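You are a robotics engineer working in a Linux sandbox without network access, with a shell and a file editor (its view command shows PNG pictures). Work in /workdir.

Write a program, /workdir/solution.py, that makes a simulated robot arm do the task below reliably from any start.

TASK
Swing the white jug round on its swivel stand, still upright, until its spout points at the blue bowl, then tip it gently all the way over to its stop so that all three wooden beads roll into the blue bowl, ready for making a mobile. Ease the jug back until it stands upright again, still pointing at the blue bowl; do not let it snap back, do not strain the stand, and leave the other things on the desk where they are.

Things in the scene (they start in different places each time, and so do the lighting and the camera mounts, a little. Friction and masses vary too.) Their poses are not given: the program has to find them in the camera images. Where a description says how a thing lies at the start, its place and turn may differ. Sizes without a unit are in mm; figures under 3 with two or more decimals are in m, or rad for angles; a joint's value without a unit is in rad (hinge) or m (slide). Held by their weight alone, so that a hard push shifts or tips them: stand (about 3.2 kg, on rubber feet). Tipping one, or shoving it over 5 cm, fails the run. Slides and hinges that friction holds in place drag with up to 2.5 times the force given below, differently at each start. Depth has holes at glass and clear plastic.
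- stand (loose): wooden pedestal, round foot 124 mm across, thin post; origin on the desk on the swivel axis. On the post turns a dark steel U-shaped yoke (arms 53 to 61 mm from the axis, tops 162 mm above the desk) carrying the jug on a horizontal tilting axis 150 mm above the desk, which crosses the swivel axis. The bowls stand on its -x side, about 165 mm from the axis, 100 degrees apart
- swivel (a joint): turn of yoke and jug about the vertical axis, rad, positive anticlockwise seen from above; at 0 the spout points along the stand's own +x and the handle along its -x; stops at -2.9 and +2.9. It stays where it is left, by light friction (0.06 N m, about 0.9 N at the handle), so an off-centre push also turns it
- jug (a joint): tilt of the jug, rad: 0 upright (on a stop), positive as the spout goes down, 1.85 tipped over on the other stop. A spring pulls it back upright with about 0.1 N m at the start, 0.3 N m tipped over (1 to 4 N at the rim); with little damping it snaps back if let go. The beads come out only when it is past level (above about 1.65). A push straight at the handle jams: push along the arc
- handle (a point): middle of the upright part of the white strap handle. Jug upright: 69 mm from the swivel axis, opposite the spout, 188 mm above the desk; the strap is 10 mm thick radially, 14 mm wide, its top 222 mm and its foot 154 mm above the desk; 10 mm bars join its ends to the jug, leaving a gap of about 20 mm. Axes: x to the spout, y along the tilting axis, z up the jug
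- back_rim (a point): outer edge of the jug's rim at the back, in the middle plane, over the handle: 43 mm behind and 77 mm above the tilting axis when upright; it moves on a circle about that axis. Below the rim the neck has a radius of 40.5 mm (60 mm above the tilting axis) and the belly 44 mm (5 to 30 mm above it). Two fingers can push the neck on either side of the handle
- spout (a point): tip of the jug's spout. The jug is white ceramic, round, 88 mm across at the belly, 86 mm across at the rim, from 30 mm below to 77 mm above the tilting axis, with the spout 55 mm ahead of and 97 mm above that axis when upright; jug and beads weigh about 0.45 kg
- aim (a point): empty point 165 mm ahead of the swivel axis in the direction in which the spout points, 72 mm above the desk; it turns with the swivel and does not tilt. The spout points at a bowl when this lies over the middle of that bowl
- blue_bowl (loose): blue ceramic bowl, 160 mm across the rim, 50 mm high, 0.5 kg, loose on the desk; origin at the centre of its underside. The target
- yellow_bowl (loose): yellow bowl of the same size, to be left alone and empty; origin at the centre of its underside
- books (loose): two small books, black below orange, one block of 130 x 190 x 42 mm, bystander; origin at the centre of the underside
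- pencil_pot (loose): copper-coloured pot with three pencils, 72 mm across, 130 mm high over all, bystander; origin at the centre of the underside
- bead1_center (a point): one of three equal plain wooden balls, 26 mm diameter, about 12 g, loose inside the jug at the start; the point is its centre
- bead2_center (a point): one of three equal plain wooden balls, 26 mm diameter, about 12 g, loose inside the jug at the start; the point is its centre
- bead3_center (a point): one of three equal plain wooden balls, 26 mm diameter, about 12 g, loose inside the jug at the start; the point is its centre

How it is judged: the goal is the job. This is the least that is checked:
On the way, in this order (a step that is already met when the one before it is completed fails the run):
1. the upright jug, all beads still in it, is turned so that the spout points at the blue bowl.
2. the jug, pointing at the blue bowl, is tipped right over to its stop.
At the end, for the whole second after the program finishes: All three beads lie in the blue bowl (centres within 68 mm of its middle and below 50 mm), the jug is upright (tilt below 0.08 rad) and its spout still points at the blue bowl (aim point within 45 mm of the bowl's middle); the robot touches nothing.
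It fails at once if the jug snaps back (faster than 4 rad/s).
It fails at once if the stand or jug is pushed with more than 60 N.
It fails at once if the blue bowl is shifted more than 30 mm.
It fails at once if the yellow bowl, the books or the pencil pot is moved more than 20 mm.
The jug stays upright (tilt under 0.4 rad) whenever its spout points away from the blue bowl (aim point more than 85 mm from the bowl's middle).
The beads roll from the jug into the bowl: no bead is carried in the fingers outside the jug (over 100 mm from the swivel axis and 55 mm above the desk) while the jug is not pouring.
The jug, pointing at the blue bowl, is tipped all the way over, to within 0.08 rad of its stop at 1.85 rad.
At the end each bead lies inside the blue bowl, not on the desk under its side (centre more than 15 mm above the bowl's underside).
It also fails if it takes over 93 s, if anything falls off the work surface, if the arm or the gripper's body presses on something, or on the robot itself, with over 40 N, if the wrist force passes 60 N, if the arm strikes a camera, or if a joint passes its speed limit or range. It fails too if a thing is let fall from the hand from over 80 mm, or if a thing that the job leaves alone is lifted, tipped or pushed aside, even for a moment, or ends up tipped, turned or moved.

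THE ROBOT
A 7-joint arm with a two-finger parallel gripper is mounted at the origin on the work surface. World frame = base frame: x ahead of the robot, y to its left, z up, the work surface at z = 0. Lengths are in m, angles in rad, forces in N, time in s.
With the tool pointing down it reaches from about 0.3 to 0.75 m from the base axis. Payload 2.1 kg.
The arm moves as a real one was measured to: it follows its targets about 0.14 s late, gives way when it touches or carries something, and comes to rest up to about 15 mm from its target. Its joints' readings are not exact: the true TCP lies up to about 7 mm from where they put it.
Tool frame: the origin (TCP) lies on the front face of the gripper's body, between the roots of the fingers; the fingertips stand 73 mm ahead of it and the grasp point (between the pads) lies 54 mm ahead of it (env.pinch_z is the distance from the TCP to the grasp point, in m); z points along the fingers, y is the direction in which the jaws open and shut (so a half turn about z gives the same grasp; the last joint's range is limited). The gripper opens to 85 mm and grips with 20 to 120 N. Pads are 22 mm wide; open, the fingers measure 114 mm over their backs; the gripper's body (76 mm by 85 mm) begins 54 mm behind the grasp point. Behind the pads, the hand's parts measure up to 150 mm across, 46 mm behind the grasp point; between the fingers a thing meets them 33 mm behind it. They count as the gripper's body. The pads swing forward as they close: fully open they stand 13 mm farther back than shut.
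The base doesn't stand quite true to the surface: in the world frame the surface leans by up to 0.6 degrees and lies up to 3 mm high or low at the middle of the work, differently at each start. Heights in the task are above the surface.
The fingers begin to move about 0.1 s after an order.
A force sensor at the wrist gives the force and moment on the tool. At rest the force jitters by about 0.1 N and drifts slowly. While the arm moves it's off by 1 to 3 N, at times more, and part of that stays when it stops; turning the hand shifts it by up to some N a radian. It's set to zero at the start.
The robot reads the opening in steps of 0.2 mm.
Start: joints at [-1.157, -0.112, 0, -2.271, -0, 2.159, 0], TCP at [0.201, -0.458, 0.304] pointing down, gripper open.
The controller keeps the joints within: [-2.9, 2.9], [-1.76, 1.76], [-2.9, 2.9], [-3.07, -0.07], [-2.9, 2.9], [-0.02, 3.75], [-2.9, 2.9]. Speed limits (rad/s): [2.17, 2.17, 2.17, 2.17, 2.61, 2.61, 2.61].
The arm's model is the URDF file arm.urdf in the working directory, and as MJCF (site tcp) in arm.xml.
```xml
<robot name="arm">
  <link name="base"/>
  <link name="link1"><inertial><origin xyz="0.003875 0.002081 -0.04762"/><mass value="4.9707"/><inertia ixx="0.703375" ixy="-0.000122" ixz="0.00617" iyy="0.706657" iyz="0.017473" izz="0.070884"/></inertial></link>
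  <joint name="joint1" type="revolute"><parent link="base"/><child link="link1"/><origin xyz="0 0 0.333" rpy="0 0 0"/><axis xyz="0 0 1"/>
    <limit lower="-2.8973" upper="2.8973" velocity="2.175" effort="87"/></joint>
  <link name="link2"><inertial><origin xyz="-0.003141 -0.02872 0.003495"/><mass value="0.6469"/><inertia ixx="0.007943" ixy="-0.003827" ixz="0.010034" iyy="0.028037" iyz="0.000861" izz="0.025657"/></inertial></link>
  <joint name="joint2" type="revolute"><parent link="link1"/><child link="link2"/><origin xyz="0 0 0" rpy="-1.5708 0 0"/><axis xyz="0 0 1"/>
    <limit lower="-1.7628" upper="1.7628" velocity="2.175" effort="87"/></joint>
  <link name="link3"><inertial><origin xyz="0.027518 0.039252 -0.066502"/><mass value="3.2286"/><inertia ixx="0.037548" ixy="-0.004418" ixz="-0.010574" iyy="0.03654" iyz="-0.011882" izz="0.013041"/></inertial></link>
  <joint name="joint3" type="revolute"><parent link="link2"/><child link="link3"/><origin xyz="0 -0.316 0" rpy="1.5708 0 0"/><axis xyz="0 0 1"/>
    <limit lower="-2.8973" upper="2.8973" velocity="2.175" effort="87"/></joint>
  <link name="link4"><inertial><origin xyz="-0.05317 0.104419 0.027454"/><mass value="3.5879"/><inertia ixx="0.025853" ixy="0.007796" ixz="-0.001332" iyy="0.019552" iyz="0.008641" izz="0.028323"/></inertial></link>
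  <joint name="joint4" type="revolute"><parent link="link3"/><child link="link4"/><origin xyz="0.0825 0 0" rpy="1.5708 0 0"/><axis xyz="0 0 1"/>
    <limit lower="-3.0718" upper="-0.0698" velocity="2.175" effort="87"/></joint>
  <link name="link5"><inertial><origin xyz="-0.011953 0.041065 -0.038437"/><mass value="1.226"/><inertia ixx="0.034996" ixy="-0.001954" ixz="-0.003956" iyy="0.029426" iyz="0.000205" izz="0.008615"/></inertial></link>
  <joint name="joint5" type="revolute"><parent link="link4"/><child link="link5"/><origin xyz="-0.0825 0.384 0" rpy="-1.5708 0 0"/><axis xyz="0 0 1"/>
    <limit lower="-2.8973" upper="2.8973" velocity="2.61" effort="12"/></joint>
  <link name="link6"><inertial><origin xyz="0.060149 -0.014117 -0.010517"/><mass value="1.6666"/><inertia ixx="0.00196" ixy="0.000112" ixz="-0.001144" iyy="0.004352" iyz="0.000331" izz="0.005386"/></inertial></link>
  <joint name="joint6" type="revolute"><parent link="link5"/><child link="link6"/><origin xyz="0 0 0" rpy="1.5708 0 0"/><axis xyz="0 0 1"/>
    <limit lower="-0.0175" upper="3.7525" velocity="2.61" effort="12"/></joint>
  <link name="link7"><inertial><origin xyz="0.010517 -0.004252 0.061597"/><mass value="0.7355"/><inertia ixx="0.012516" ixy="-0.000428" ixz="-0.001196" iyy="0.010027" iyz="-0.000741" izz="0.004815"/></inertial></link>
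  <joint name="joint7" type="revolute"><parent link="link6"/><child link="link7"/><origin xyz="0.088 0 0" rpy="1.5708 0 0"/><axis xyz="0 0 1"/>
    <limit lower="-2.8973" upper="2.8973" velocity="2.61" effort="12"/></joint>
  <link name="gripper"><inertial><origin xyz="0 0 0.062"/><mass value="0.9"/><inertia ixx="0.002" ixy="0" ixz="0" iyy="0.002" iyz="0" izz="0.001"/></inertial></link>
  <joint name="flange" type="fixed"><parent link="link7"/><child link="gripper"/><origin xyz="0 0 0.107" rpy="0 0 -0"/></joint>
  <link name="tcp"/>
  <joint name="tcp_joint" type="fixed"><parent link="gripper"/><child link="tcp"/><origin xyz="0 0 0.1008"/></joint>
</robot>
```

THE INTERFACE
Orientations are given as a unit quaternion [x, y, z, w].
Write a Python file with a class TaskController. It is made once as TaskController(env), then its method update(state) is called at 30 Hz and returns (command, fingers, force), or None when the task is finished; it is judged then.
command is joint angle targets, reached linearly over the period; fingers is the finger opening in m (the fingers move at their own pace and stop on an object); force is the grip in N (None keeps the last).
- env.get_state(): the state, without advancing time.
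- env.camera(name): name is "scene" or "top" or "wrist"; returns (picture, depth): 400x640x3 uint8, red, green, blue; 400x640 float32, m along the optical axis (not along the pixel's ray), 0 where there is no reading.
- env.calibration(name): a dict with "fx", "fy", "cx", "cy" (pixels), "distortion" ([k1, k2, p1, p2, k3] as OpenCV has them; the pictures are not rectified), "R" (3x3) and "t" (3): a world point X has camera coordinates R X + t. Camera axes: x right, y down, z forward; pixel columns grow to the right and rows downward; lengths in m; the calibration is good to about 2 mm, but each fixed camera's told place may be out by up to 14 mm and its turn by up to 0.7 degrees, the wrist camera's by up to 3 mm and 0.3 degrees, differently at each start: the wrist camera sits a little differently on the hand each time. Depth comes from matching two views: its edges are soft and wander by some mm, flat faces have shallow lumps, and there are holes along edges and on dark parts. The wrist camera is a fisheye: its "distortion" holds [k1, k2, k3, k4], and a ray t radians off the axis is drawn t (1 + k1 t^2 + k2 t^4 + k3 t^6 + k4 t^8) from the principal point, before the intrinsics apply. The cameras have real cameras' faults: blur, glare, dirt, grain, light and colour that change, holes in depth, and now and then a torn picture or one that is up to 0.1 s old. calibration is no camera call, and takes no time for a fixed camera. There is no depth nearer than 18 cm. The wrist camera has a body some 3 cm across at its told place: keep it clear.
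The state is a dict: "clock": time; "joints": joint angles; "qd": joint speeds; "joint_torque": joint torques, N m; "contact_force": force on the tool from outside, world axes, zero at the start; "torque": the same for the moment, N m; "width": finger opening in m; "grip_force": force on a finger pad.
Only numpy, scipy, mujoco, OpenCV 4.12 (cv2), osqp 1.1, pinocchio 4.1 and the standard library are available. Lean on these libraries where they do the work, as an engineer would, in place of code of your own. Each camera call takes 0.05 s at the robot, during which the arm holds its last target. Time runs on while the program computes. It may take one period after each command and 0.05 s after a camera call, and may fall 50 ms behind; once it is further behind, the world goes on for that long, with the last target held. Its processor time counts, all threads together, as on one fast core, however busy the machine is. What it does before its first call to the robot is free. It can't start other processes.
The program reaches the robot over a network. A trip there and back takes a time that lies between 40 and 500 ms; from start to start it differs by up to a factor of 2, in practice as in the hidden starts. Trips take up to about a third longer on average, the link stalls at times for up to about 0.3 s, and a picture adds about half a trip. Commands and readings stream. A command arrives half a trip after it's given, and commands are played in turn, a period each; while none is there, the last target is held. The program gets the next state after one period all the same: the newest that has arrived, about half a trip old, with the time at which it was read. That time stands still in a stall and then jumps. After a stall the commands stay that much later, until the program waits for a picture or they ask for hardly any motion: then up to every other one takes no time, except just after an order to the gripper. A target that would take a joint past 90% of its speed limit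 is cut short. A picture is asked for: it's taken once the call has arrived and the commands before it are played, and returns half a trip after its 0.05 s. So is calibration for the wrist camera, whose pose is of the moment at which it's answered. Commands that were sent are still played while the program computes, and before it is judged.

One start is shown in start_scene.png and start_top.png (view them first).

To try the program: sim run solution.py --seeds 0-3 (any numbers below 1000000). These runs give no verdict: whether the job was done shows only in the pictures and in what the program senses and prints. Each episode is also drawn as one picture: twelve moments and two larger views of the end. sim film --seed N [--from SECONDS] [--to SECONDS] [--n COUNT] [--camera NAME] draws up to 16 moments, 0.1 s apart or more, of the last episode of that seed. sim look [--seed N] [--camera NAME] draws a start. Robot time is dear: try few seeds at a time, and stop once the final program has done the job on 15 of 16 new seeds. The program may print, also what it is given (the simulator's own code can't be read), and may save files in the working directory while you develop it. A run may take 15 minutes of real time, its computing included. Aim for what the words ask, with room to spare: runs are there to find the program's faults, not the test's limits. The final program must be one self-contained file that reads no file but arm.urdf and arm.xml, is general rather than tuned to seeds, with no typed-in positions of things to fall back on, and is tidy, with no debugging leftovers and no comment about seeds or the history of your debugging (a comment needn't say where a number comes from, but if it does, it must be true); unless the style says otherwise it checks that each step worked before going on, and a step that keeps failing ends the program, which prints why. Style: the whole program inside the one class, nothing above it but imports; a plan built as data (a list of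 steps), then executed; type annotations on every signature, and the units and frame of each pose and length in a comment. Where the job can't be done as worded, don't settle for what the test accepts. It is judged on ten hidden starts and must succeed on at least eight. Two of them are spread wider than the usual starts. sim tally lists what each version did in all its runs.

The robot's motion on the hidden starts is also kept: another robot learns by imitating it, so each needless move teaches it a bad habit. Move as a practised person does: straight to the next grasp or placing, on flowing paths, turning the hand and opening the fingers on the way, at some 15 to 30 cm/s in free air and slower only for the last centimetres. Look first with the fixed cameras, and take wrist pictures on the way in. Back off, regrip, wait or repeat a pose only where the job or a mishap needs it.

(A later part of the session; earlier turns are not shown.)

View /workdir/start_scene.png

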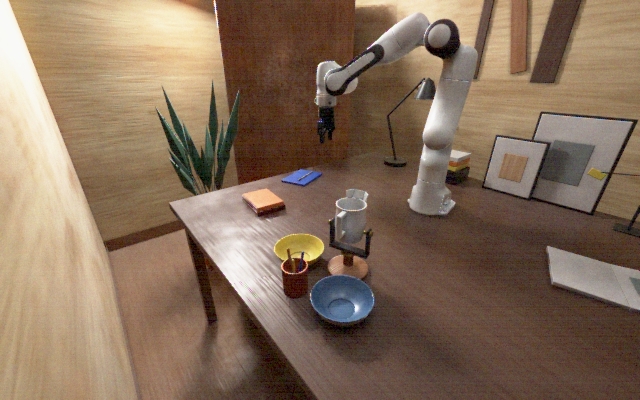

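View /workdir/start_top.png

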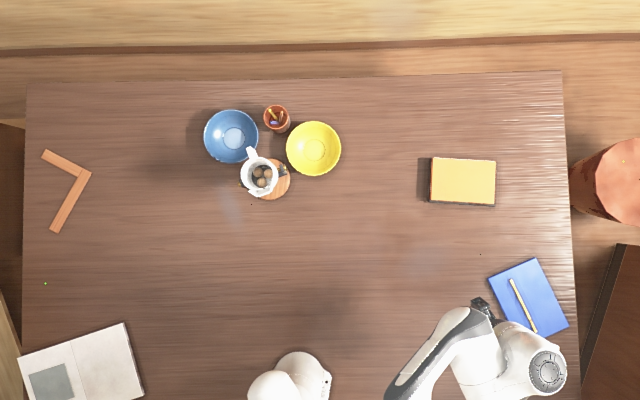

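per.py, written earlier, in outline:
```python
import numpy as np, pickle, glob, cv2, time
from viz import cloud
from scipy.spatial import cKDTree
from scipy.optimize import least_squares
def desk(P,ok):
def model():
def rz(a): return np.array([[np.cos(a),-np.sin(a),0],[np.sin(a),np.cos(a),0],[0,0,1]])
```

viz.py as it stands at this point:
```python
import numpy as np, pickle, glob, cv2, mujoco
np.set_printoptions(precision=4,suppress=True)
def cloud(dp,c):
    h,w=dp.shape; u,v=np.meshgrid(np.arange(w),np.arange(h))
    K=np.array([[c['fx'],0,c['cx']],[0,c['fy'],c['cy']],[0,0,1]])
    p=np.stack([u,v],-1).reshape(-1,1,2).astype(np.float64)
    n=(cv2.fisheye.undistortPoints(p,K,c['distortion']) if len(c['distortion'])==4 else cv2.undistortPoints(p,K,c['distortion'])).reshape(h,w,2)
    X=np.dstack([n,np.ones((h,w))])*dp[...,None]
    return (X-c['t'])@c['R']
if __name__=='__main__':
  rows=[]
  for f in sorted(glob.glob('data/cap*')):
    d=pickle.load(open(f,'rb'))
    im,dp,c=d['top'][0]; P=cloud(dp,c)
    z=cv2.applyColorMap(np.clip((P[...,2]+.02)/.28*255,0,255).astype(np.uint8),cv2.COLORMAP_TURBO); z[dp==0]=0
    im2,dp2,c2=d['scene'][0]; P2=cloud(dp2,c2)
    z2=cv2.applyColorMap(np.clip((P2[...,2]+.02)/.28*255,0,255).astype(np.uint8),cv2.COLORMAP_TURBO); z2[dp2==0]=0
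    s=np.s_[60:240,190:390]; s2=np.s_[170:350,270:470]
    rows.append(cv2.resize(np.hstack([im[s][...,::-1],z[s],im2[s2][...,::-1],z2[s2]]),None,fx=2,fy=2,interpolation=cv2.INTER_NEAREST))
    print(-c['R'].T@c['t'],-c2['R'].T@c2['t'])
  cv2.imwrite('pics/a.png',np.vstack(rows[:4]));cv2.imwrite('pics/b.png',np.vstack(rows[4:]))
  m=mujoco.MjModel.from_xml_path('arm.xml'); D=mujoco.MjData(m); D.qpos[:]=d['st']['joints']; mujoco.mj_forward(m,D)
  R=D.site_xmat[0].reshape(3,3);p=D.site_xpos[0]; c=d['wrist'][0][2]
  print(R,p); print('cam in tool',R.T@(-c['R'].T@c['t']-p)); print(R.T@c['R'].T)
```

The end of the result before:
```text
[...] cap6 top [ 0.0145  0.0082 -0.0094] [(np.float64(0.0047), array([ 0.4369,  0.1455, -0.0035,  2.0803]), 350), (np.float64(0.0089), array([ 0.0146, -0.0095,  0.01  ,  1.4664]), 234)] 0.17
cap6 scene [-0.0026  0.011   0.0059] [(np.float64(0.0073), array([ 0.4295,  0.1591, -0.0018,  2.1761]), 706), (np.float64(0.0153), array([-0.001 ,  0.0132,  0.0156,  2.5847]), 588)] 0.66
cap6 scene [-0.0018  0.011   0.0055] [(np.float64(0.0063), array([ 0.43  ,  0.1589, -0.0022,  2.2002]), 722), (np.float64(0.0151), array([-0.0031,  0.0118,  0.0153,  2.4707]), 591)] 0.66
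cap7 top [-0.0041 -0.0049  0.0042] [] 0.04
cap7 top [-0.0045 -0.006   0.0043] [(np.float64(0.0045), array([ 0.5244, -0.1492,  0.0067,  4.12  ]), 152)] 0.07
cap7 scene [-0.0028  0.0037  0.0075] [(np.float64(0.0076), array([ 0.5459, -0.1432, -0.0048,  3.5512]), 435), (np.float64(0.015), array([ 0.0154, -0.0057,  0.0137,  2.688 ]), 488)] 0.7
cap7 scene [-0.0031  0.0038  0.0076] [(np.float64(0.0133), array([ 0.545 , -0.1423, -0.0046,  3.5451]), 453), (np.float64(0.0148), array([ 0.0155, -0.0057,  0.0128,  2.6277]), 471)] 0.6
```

```bash
cd /workdir; cat > v2.py <<'E'
from per import *
C={0:(.557,.05),1:(.587,.158),2:(.515,.012),3:(.578,.012),4:(.55,.083),5:(.554,.128),6:(.437,.146),7:(.525,-.149)}
rows=[]
for i,f in enumerate(sorted(glob.glob('data/cap*'))):
    d=pickle.load(open(f,'rb')); col=[]
    for im,dp,c in d['top']:
        P=cloud(dp,c); pl=desk(P,dp>0); H=P[...,2]-P[...,:2]@pl[:2]-pl[2]
        K=np.array([[c['fx'],0,c['cx']],[0,c['fy'],c['cy']],[0,0,1]])
        u,v=cv2.projectPoints(np.array([[*C[i],.22]]),cv2.Rodrigues(c['R'])[0],c['t'],K,c['distortion'])[0].ravel().astype(int)
        s=np.s_[v-38:v+38,u-38:u+38]
        z=cv2.applyColorMap(np.clip((H-.1)/.16*255,0,255).astype(np.uint8),cv2.COLORMAP_TURBO); z[dp==0]=0
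        col+=[im[s][...,::-1],z[s]]
    rows.append(cv2.resize(np.vstack(col),None,fx=3,fy=3,interpolation=cv2.INTER_NEAREST))
cv2.imwrite('pics/a.png',np.hstack(rows))
E
python v2.py
```

View /workdir/pics/a.png

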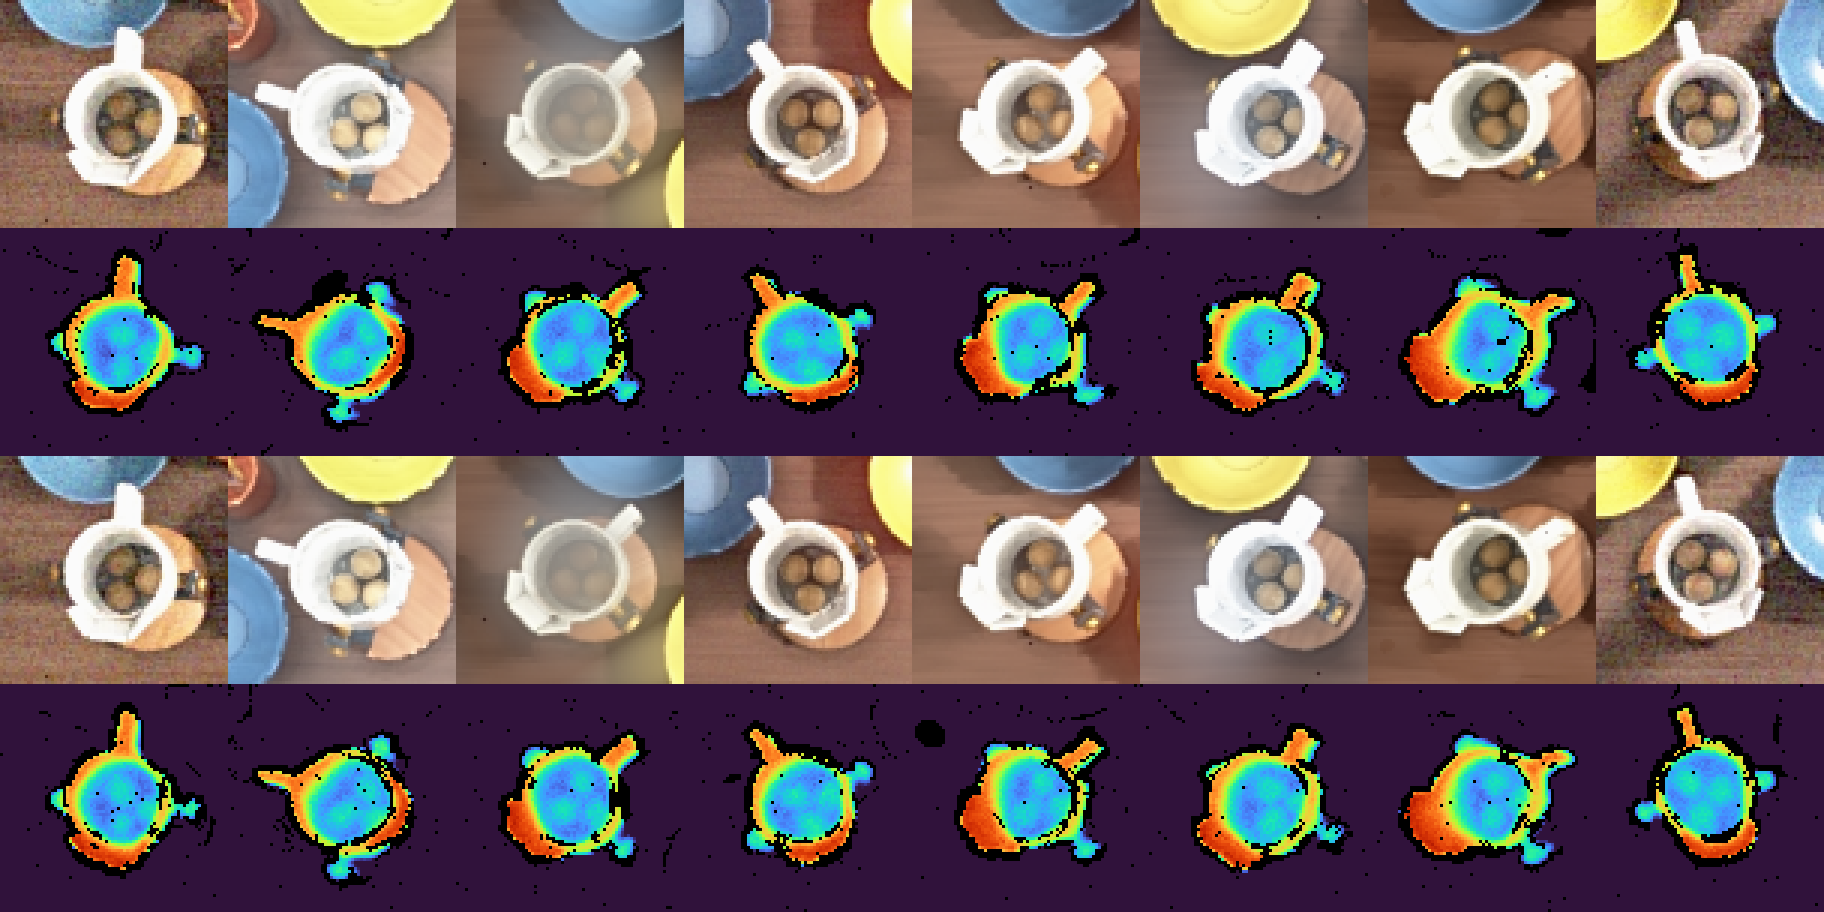

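```bash
cd /workdir; mkdir -p logs; cat > proto.py <<'E'
import numpy as np, pickle, os, cv2, mujoco
from scipy.spatial import cKDTree
from scipy.optimize import least_squares
from scipy.spatial.transform import Rotation as Rot
def rz(a): return np.array([[np.cos(a),-np.sin(a),0],[np.sin(a),np.cos(a),0],[0,0,1]])
def cloud(dp,c):
    h,w=dp.shape; u,v=np.meshgrid(np.arange(w),np.arange(h))
    K=np.array([[c['fx'],0,c['cx']],[0,c['fy'],c['cy']],[0,0,1]])
    p=np.stack([u,v],-1).reshape(-1,1,2).astype(np.float64)
    n=(cv2.fisheye.undistortPoints(p,K,c['distortion']) if len(c['distortion'])==4 else cv2.undistortPoints(p,K,c['distortion'])).reshape(h,w,2)
    return (np.dstack([n,np.ones((h,w))])*dp[...,None]-c['t'])@c['R']
def desk(P,ok):
    Q=P[::4,::4][ok[::4,::4]]; Q=Q[(Q[:,0]>.2)&(Q[:,0]<.8)&(abs(Q[:,1])<.55)&(abs(Q[:,2])<.06)]
    A=np.c_[Q[:,:2],np.ones(len(Q))]; c=np.array([0,0,np.median(Q[:,2])])
    for tol in (.02,.01,.006):
        k=abs(A@c-Q[:,2])<tol; c=np.linalg.lstsq(A[k],Q[k,2],rcond=None)[0]
    return c
def model():
    pts=[]
    for z in np.arange(.02,.0775,.003):
        for a in np.arange(0,2*np.pi,.06): pts.append([.04*np.cos(a),.04*np.sin(a),z])
    for x in np.arange(-.074,-.043,.002):
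        for y in np.arange(-.007,.0071,.002): pts.append([x,y,.072])
    for z in np.arange(.02,.072,.003):
        for y in np.arange(-.007,.0071,.002): pts.append([-.07,y,z])
    for s in np.linspace(0,1,10):
        for a in np.arange(-.8,.8,.05): pts.append([(.04+.015*s)*np.cos(a),(.04+.015*s)*np.sin(a),.077+.02*s])
    return np.array(pts)+[0,0,.15]
T=cKDTree(model())
def top(im,dp,c):
    P=cloud(dp,c); ok=dp>0; pl=desk(P,ok); H=P[...,2]-P[...,:2]@pl[:2]-pl[2]
    m=(ok&(H>.18)&(H<.27)&(P[...,0]>.25)&(P[...,0]<.85)&(abs(P[...,1])<.35)).astype(np.uint8)
    n,l,s,_=cv2.connectedComponentsWithStats(cv2.dilate(m,np.ones((7,7))))
    k=(l==1+np.argmax(s[1:,4]))&(m>0)
    Q=np.c_[P[k][:,:2],H[k]]; c0=np.r_[Q[:,:2].mean(0),0]
    f=lambda p:T.query((Q-p[:3])@rz(p[3]))[0]
    a=min(np.arange(0,6.28,.15),key=lambda a:(f(np.r_[c0,a])**2).mean())
    r=least_squares(f,np.r_[c0,a],x_scale=[1,1,1,15],max_nfev=20)
    hsv=cv2.cvtColor(cv2.blur(im,(3,3)),cv2.COLOR_RGB2HSV)
    b=ok&(abs(hsv[...,0]-105.)<15)&(hsv[...,1]>50)&(H<.07)&(np.linalg.norm(P[...,:2]-r.x[:2],axis=-1)<.27)
    return r.x,P[b][:,:2].mean(0)
def mj(s): s=np.clip(s,0,1); return s**3*(10-15*s+6*s*s)
class TaskController:
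    def __init__(s, env):
        s.env=env; s.m=mujoco.MjModel.from_xml_path('arm.xml'); s.d=mujoco.MjData(s.m); s.log=[]; s.pics=[]; s.g=s.run(); s.tag=''
    def fk(s,q):
        s.d.qpos[:]=q; mujoco.mj_kinematics(s.m,s.d); mujoco.mj_comPos(s.m,s.d); J=np.zeros((6,7)); mujoco.mj_jacSite(s.m,s.d,J[:3],J[3:],0)
        return s.d.site_xpos[0].copy(),s.d.site_xmat[0].reshape(3,3).copy(),J
    def ik(s,p,yaw):
        R=rz(yaw)@np.diag([1,-1,-1.]); q=s.q.copy()
        for _ in range(4):
            a,b,J=s.fk(q); e=np.r_[p-a,Rot.from_matrix(R@b.T).as_rotvec(),-q[2]]
            q+=np.linalg.solve(np.vstack([J,np.eye(7)[2]]),e)
        s.q=q; return q
    def go(s,f,T,tag,w=.085):
        s.tag=tag; n=int(T*30)
        for i in range(1,n+1):
            x=f(mj(i/n)); yield s.ik(x[:3],x[3]),w,20
    def pic(s):
        for n in ['wrist']:
            im,dp=s.env.camera(n); s.pics.append((n,im,dp,s.env.calibration(n),s.env.get_state()))
    def run(s):
        s.q=s.st['joints'].copy(); im,dp=s.env.camera('top'); c=s.env.calibration('top'); s.pics.append(('top',im,dp,c,s.st))
        j,b=top(im,dp,c); a0=j[3]-2*np.pi*(j[3]>2*np.pi)-np.pi; sp=np.arctan2(*(b-j[:2])[::-1]); a1=a0+((sp+np.pi-a0+np.pi)%(2*np.pi)-np.pi)
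        q1=np.arctan2(j[1],j[0]); off=min([0,np.pi,-np.pi],key=lambda o:max(abs(q1-a0-o),abs(q1-a1-o)))
        print(j,b,a0,a1,off)
        p,R,_=s.fk(s.q); x0=np.r_[p,np.arctan2(R[1,0],R[0,0])]
        P=lambda a,r,z:np.array([j[0]+r*np.cos(a),j[1]+r*np.sin(a),z+.073,a+off])
        x1=P(a0,.05,.32)
        yield from s.go(lambda u:x0+(x1-x0)*u+[0,0,.1*u*(1-u),0],3.2,'hover')
        yield from s.go(lambda u:x1,.3,'wait'); s.pic()
        yield from s.go(lambda u:x1,.3,'wait'); s.pic()
        x2=P(a0,.062,.275)
        yield from s.go(lambda u:x1+(x2-x1)*u,1,'down',.02)
        yield from s.go(lambda u:P(a0+(a1-a0)*u,.062,.275),2.5,'swing',.02)
        yield from s.go(lambda u:P(a1,.062,.275),.3,'wait',.02); s.pic()
        A=lambda th:P(a1,.062-.075*(np.cos(.9)-np.cos(.9+th)),.275+.04+.075*(np.sin(.9+th)-np.sin(.9)))
        yield from s.go(lambda u:P(a1,.062,.275+.04*u),1,'up',.02)
        yield from s.go(lambda u:A(1.85*u),4,'tilt',.02)
        yield from s.go(lambda u:A(1.85),1,'wait',.02)
        yield from s.go(lambda u:A(1.85*(1-u)),3,'back',.02)
        yield from s.go(lambda u:A(0),.5,'wait',.02)
        pickle.dump(dict(log=s.log,pics=s.pics,j=j,b=b),open(f'/workdir/logs/p_{j[0]:.2f}_{j[1]:.2f}.pkl','wb'))
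    def update(s, st):
        s.st=st; c=next(s.g,None)
        if c is not None: s.log.append((s.tag,st,c[0].copy()))
        return c
E
python - <<'E'
from proto import *
import glob
np.set_printoptions(precision=3,suppress=True)
for f in sorted(glob.glob('data/cap*')):
    d=pickle.load(open(f,'rb'))
    print([top(*fr) for fr in d['top']])
E
sim run proto.py --seeds 0-2; ls logs pics
```

```text
[(array([ 0.557,  0.05 , -0.004,  3.012]), array([0.722, 0.101])), (array([ 0.557,  0.049, -0.003,  3.05 ]), array([0.722, 0.1  ]))]
[(array([ 0.587,  0.159, -0.003,  4.363]), array([0.549, 0.333])), (array([ 0.587,  0.158, -0.005,  4.367]), array([0.549, 0.333]))]
[(array([ 0.516,  0.011, -0.003,  2.358]), array([ 0.677, -0.025])), (array([ 0.517,  0.012, -0.002,  2.317]), array([ 0.676, -0.025]))]
[(array([ 0.578,  0.012, -0.005,  3.702]), array([0.688, 0.147])), (array([ 0.577,  0.012, -0.003,  3.704]), array([0.688, 0.146]))]
[(array([ 0.552,  0.082, -0.002,  2.285]), array([0.717, 0.074])), (array([ 0.553,  0.082, -0.003,  2.289]), array([0.718, 0.075]))]
[(array([ 0.554,  0.128, -0.004,  2.565]), array([ 0.599, -0.031])), (array([ 0.554,  0.129, -0.003,  2.568]), array([ 0.6  , -0.031]))]
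[(array([ 0.437,  0.146, -0.004,  2.123]), array([0.597, 0.207])), (array([ 0.439,  0.146, -0.005,  2.126]), array([0.596, 0.207]))]
[(array([ 0.53 , -0.146, -0.004,  3.454]), array([ 0.603, -0.297])), (array([ 0.531, -0.147, -0.006,  3.43 ]), array([ 0.604, -0.299]))]
seed 0: ran (19.25 s, 0.08 s of it while the program computed)
  peaks (forces smoothed over 0.04 s; joint_speed as a share of its limit): {'wrist_N': 0.74, 'joint_speed': 0.77}
  printed:
    [ 0.51627311  0.01090701 -0.00343608  2.35807261] [ 0.67665495 -0.02480566] -0.7835200428398084 -3.360690933860929 3.141592653589793
seed 1: ran (19.39 s, 0.11 s of it while the program computed)
  peaks (forces smoothed over 0.04 s; joint_speed as a share of its limit): {'wrist_N': 0.94, 'joint_speed': 0.66}
  printed:
    [ 5.87310195e-01  1.59248824e-01 -3.01815539e-03  4.36275660e+00] [0.54931296 0.33296308] 1.22116395058275 -1.3554537910326143 0
seed 2: ran (19.45 s, 0.08 s of it while the program computed)
  peaks (forces smoothed over 0.04 s; joint_speed as a share of its limit): {'wrist_N': 0.82, 'joint_speed': 0.77}
  printed:
    [ 0.55694686  0.05013582 -0.00360313  3.01235082] [0.7224049  0.10071175] -0.12924183692404867 -2.8449401242455625 3.141592653589793
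seed 0 drawn, picture: /workdir/pics/film_11_0.png
seed 1 drawn, picture: /workdir/pics/film_11_1.png
seed 2 drawn, picture: /workdir/pics/film_11_2.png
3 run
logs:
p_0.52_0.01.pkl
p_0.56_0.05.pkl
p_0.59_0.16.pkl

pics:
a.png
b.png
film_11_0.png
film_11_1.png
film_11_2.png
look_1.png
look_2.png
look_3.png
```

```bash
cd /workdir; cat > plot.py <<'E'
import numpy as np, cv2
COL=[(0,0,220),(0,160,0),(220,0,0),(0,160,200),(200,0,200),(160,160,0),(0,0,0)]
def panel(t,Y,title,W=1500,H=200,marks=()):
    im=np.full((H,W,3),255,np.uint8); Y=np.asarray(Y).reshape(len(t),-1); lo,hi=np.nanmin(Y),np.nanmax(Y); hi+=1e-9
    X=lambda t_:(60+(t_-t[0])/(t[-1]-t[0])*(W-70)); Z=lambda y:H-8-(y-lo)/(hi-lo)*(H-25)
    st=10**np.floor(np.log10((hi-lo)/2)); st*= 2 if (hi-lo)/st>10 else 1
    for g in np.arange(np.ceil(lo/st)*st,hi,st):
        cv2.line(im,(60,int(Z(g))),(W,int(Z(g))),(225,225,225) if abs(g)>1e-9 else (150,150,150)); cv2.putText(im,f'{round(g,6):g}',(2,int(Z(g))+4),0,.4,(0,0,0))
    for s in range(int(t[0])+1,int(t[-1])+1): cv2.putText(im,str(s),(int(X(s)),H-2),0,.35,(90,90,90))
    for tt,n in marks: cv2.line(im,(int(X(tt)),0),(int(X(tt)),H),(200,200,200)); cv2.putText(im,n,(int(X(tt))+2,24),0,.4,(90,90,90))
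    for k in range(Y.shape[1]): cv2.polylines(im,[np.c_[X(t),Z(Y[:,k])].astype(np.int32)],False,COL[k%7],1,cv2.LINE_AA)
    cv2.putText(im,title,(70,12),0,.45,(0,0,0)); return im
E
cat > an.py <<'E'
from proto import *; from plot import *; import glob
tc=TaskController(None); ims=[]
for f in sorted(glob.glob('logs/p_*')):
    d=pickle.load(open(f,'rb')); L=d['log']
    ims.append(np.hstack([d['pics'][1][1][...,::-1],cv2.applyColorMap(np.clip((d['pics'][1][2]-.18)/.15*255,0,255).astype(np.uint8),cv2.COLORMAP_TURBO)*(d['pics'][1][2]>0)[...,None],d['pics'][3][1][...,::-1]]))
cv2.imwrite('pics/a.png',np.vstack(ims))
t=np.array([l[1]['clock'] for l in L]); q=np.array([l[1]['joints'] for l in L]); c=np.array([l[2] for l in L])
mk=[(t[i],L[i][0]) for i in range(len(L)) if i==0 or L[i][0]!=L[i-1][0]]
X=np.array([tc.fk(a)[0] for a in q]); Xc=np.array([tc.fk(a)[0] for a in c])
k=6; sh=lambda a:np.vstack([np.repeat(a[:1],k,0),a[:-k]])
cv2.imwrite('pics/b.png',np.vstack([panel(t,y,n,marks=mk) for y,n in [((q-sh(c))[:,:4]*1e3,'q err 1-4'),((q-sh(c))[:,4:]*1e3,'q err 5-7'),((X-sh(Xc))*1e3,'xyz err'),([l[1]['qd'][:6] for l in L],'qd'),([l[1]['contact_force'] for l in L],'F'),([l[1]['torque'] for l in L],'M'),([l[1]['width'] for l in L],'w'),(np.gradient(t).clip(0,.2),'dt')]]))
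E
python an.py
```

View /workdir/pics/a.png

View /workdir/pics/b.png

View /workdir/pics/film_11_2.png

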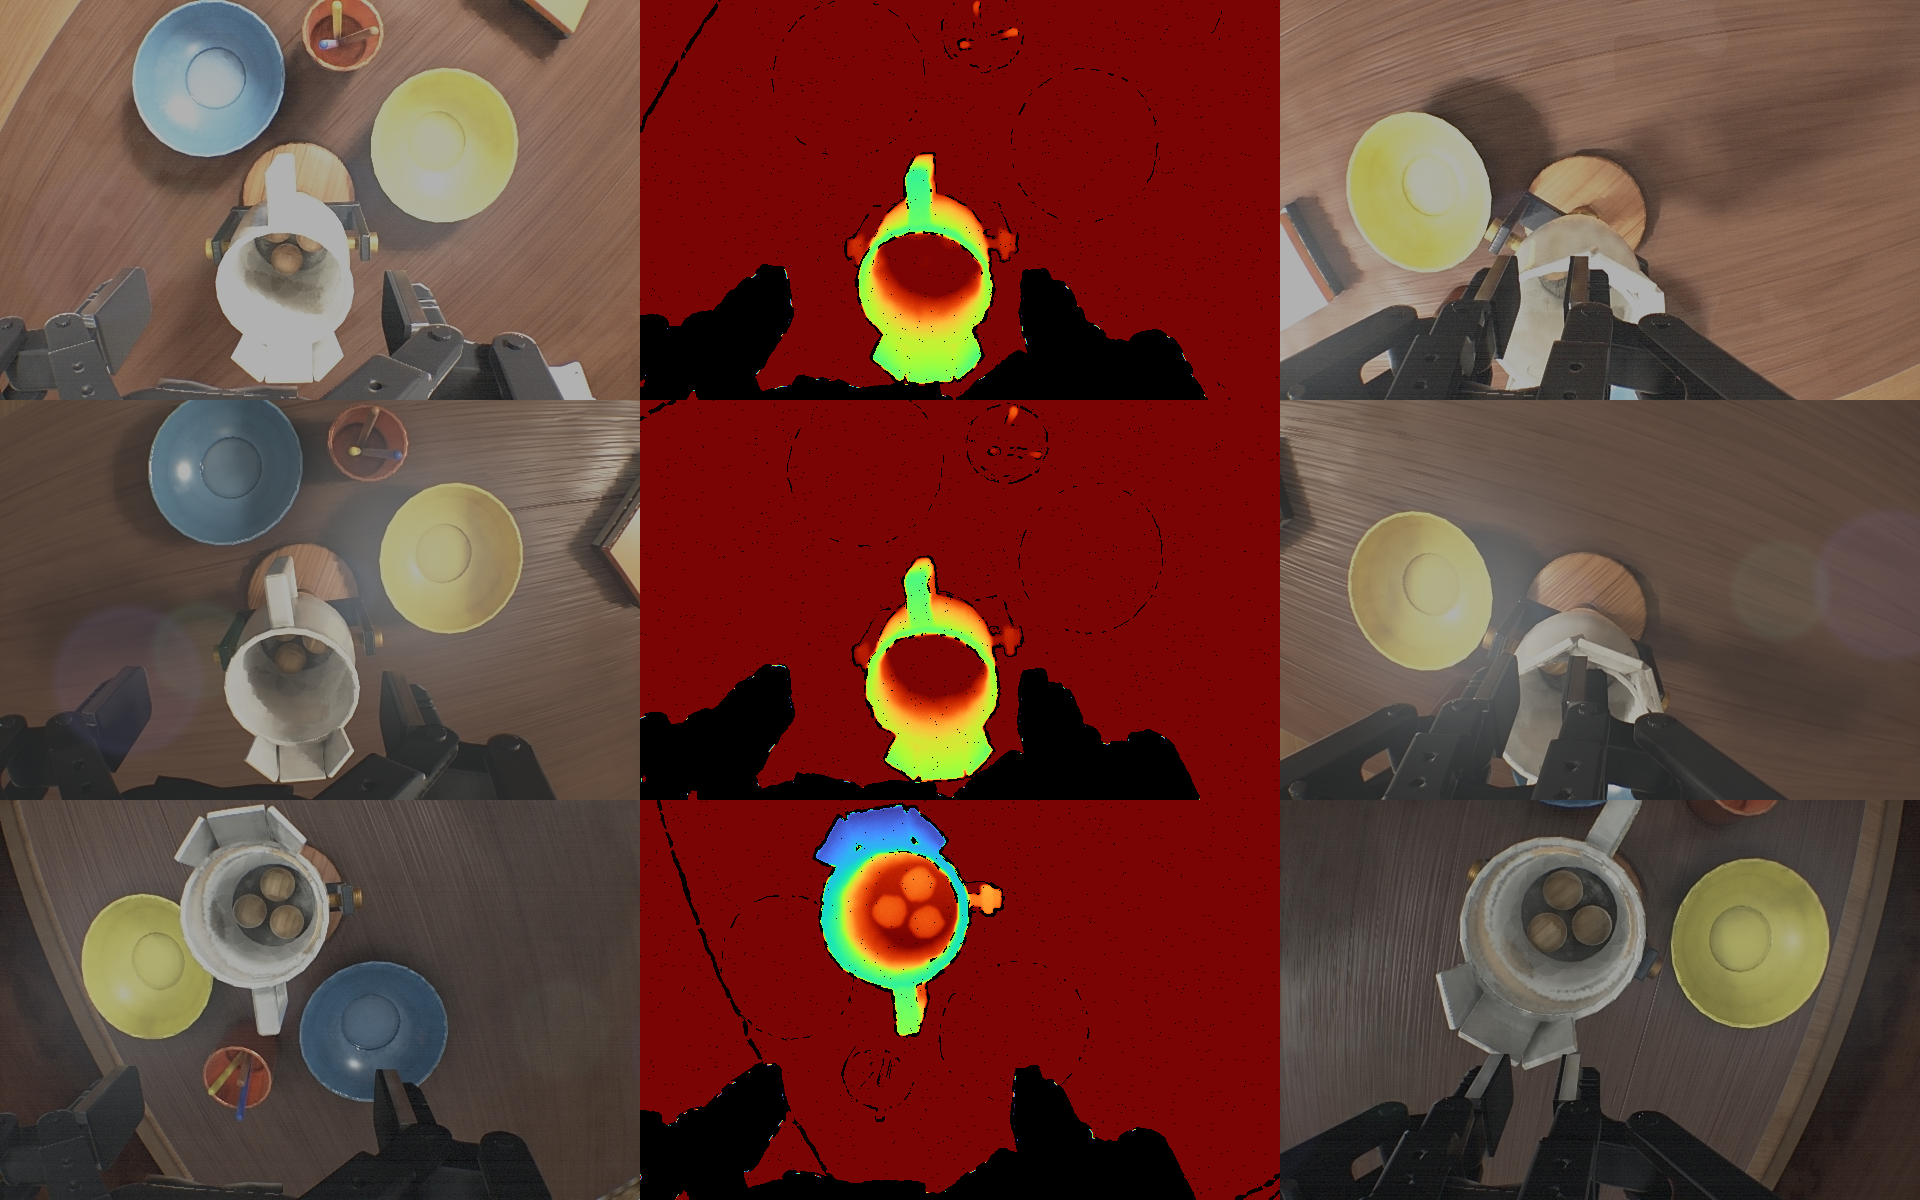

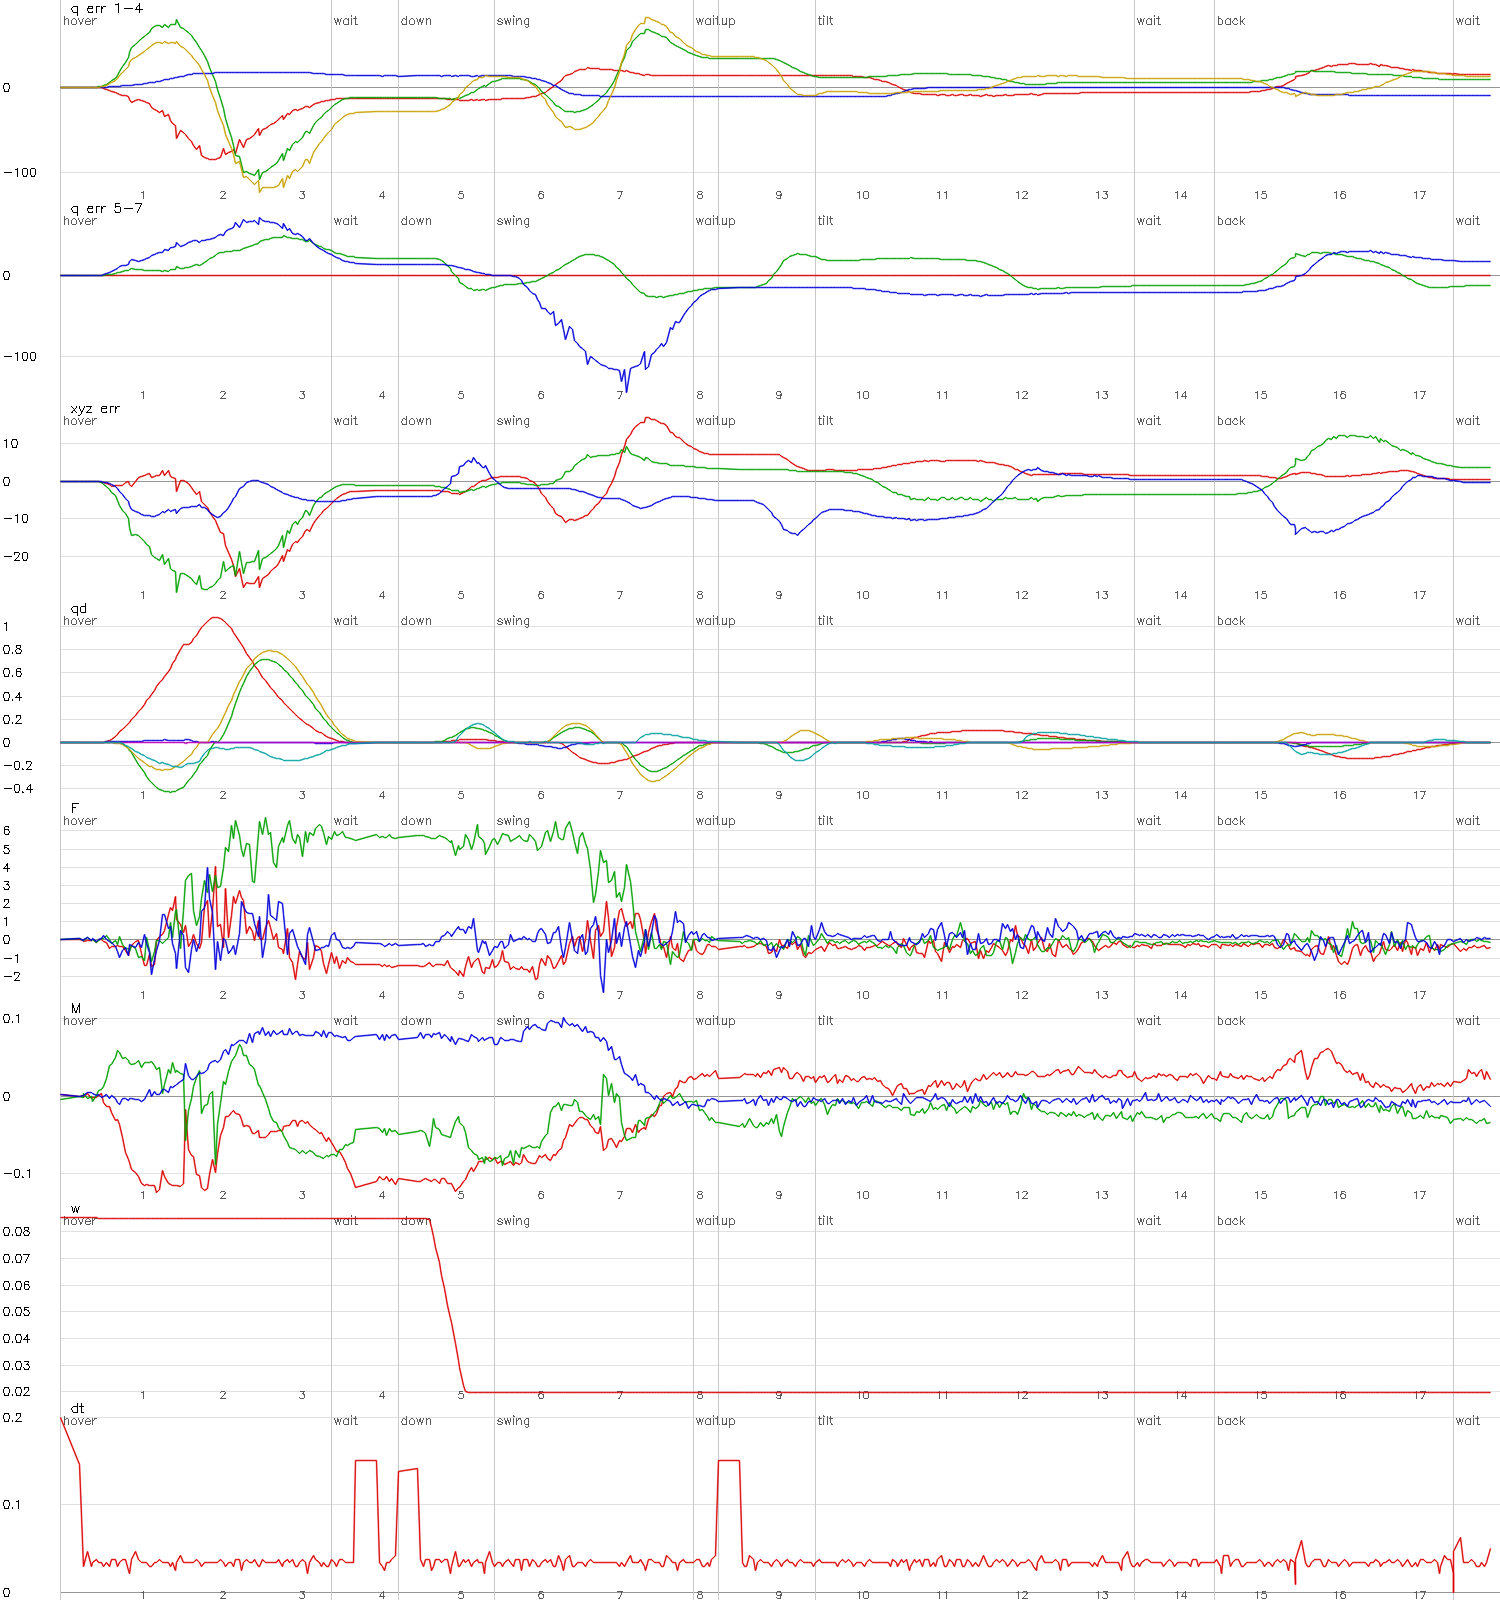

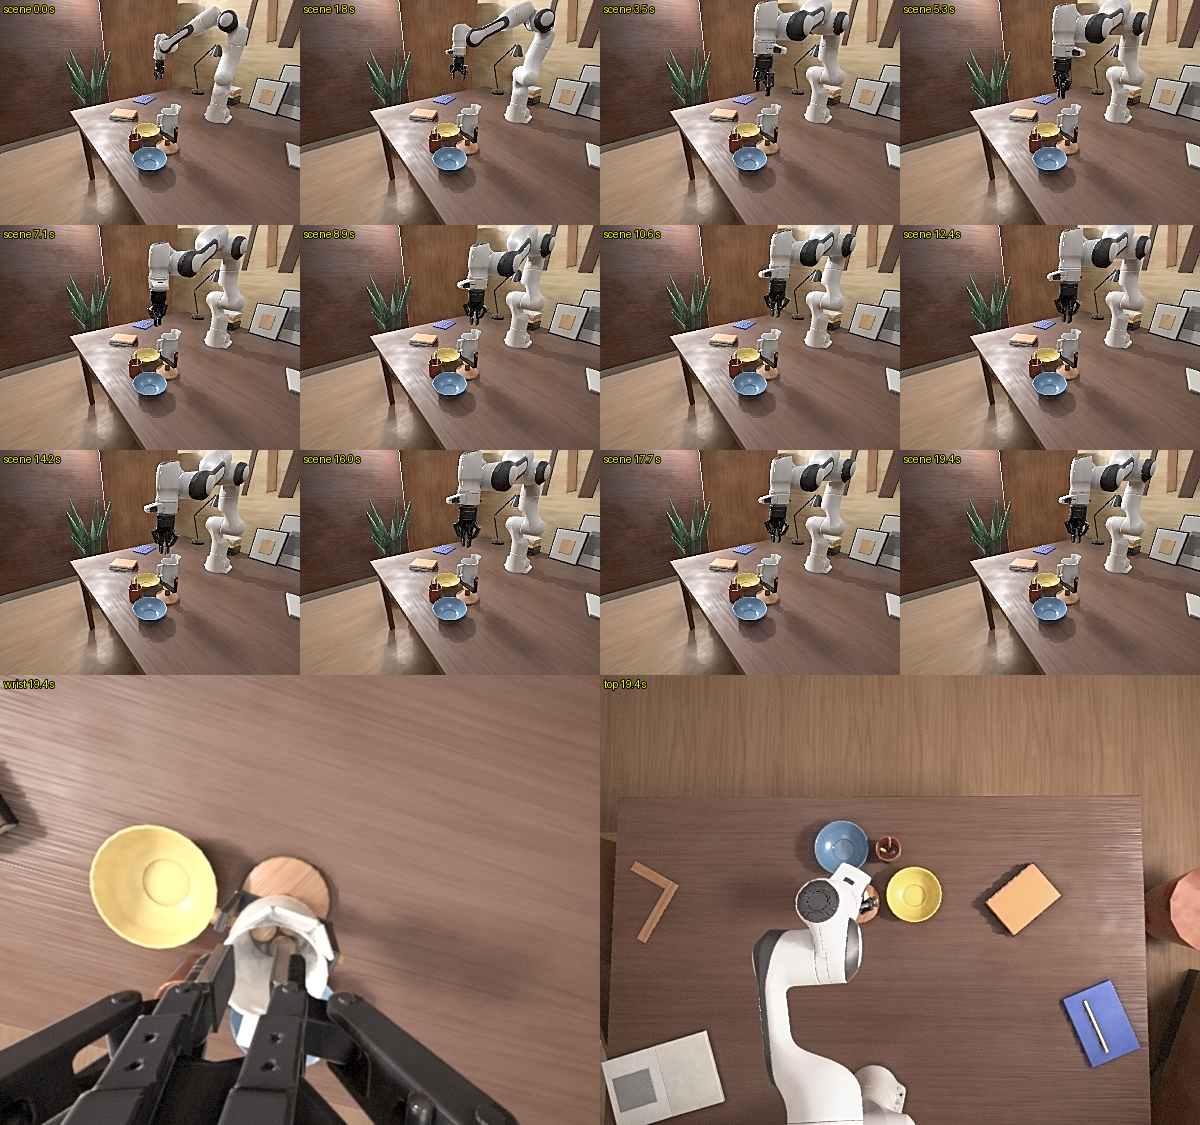

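```bash
cd /workdir; cat > ident.py <<'E'
from proto import *; from plot import *; import glob
from scipy.signal import savgol_filter
np.set_printoptions(precision=3,suppress=True,linewidth=150)
tc=TaskController(None); m,D=tc.m,tc.d
def load(f):
    L=pickle.load(open(f,'rb'))['log']
    t=np.array([l[1]['clock'] for l in L]); q=np.array([l[1]['joints'] for l in L]); c=np.array([l[2] for l in L]); qd=np.array([l[1]['qd'] for l in L]); tau=np.array([l[1]['joint_torque'] for l in L])
    # segments between pictures
    br=[0]+[i for i in range(1,len(t)) if t[i]-t[i-1]>.15]+[len(t)]
    out=[]
    for a,b in zip(br[:-1],br[1:]):
        if b-a<40: continue
        tt=t[a:b]; n=np.arange(b-a)/30; ts=n+np.median(tt-n)
        _,u=np.unique(tt,return_index=True)
        I=lambda y:np.stack([np.interp(ts,tt[u],y[a:b][u,k]) for k in range(7)],1)
        Q,V,TA=I(q),I(qd),I(tau); A=savgol_filter(V,7,2,deriv=1,delta=1/30,axis=0)
        Js=[];MA=[];G=[]
        for x,v,ac in zip(Q,V,A):
            Js.append(tc.fk(x)[2]); D.qvel[:]=0; mujoco.mj_forward(m,D); g=D.qfrc_bias.copy(); D.qvel[:]=v; mujoco.mj_forward(m,D); r=np.zeros(7); mujoco.mj_mulM(m,D,r,ac); MA.append(r+D.qfrc_bias-g); G.append(g)
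        out.append(dict(ts=ts,Q=Q,V=V,TA=TA-np.array(G),MA=np.array(MA),J=np.array(Js),C=c[a:b]))
    return out
S=[load(f) for f in sorted(glob.glob('logs/p_*'))]
def ctl(s,p,dl):
    C=np.stack([np.interp(s['ts']-dl,s['ts'],s['C'][:,k]) for k in range(7)],1); J=s['J']; e=C-s['Q']
    X=lambda k,v:np.einsum('nij,ni->nj',J,np.repeat(k,3)*np.einsum('nij,nj->ni',J,v))
    return p[:7]*e-p[7:14]*s['V']+X(p[14:16],e)-X(p[16:18],s['V'])
p0=np.r_[40,30,50,25,35,25,10,4,6,5,5,3,2,1,750,15,37,2]
def res(x):
    r=[]
    for i,ss in enumerate(S):
        for s in ss:
            r.append((ctl(s,x[:18],x[18+i])-s['MA']-x[21:28]*np.sign(s['V'])-x[28:35])[8:][abs(s['V'][8:])>.015])
    return np.r_[np.concatenate(r),(x[:18]/p0-1)*.5]
r=least_squares(res,np.r_[p0,.12,.12,.12,np.ones(7)*.5,np.zeros(7)],loss='soft_l1',f_scale=.1,x_scale='jac')
print(r.x[:7],r.x[7:14],r.x[14:18],r.x[18:21],r.x[21:28],r.x[28:],np.std(r.fun),sep='\n')
ims=[]
for k in range(7):
    y=np.vstack([np.c_[(ctl(s,r.x,r.x[18+i])-s['MA'])[:,k],(s['TA']-s['MA'])[:,k],np.clip(s['V'][:,k]*10,-1,1)] for i,ss in enumerate(S) for s in ss])
    ims.append(panel(np.arange(len(y))/30,y,f'j{k+1} ctl-Ma, tau-g-Ma, v'))
cv2.imwrite('pics/b.png',np.vstack(ims))
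E
python ident.py
```

View /workdir/pics/b.png

```text
[ 5.986 11.954 13.44  -1.288 35.     8.347 -0.093]
[ 2.157  3.682  5.486  0.131  3.     2.161 -0.039]
[69.418  0.534 19.356  0.183]
[-0.054 -0.075 -0.065]
[   0.24     0.372    0.044    0.028 -158.094    0.091    0.009]
[  -0.047   -0.262    0.005    0.161 -906.04    -0.024    0.005]
0.1868788407028752
```

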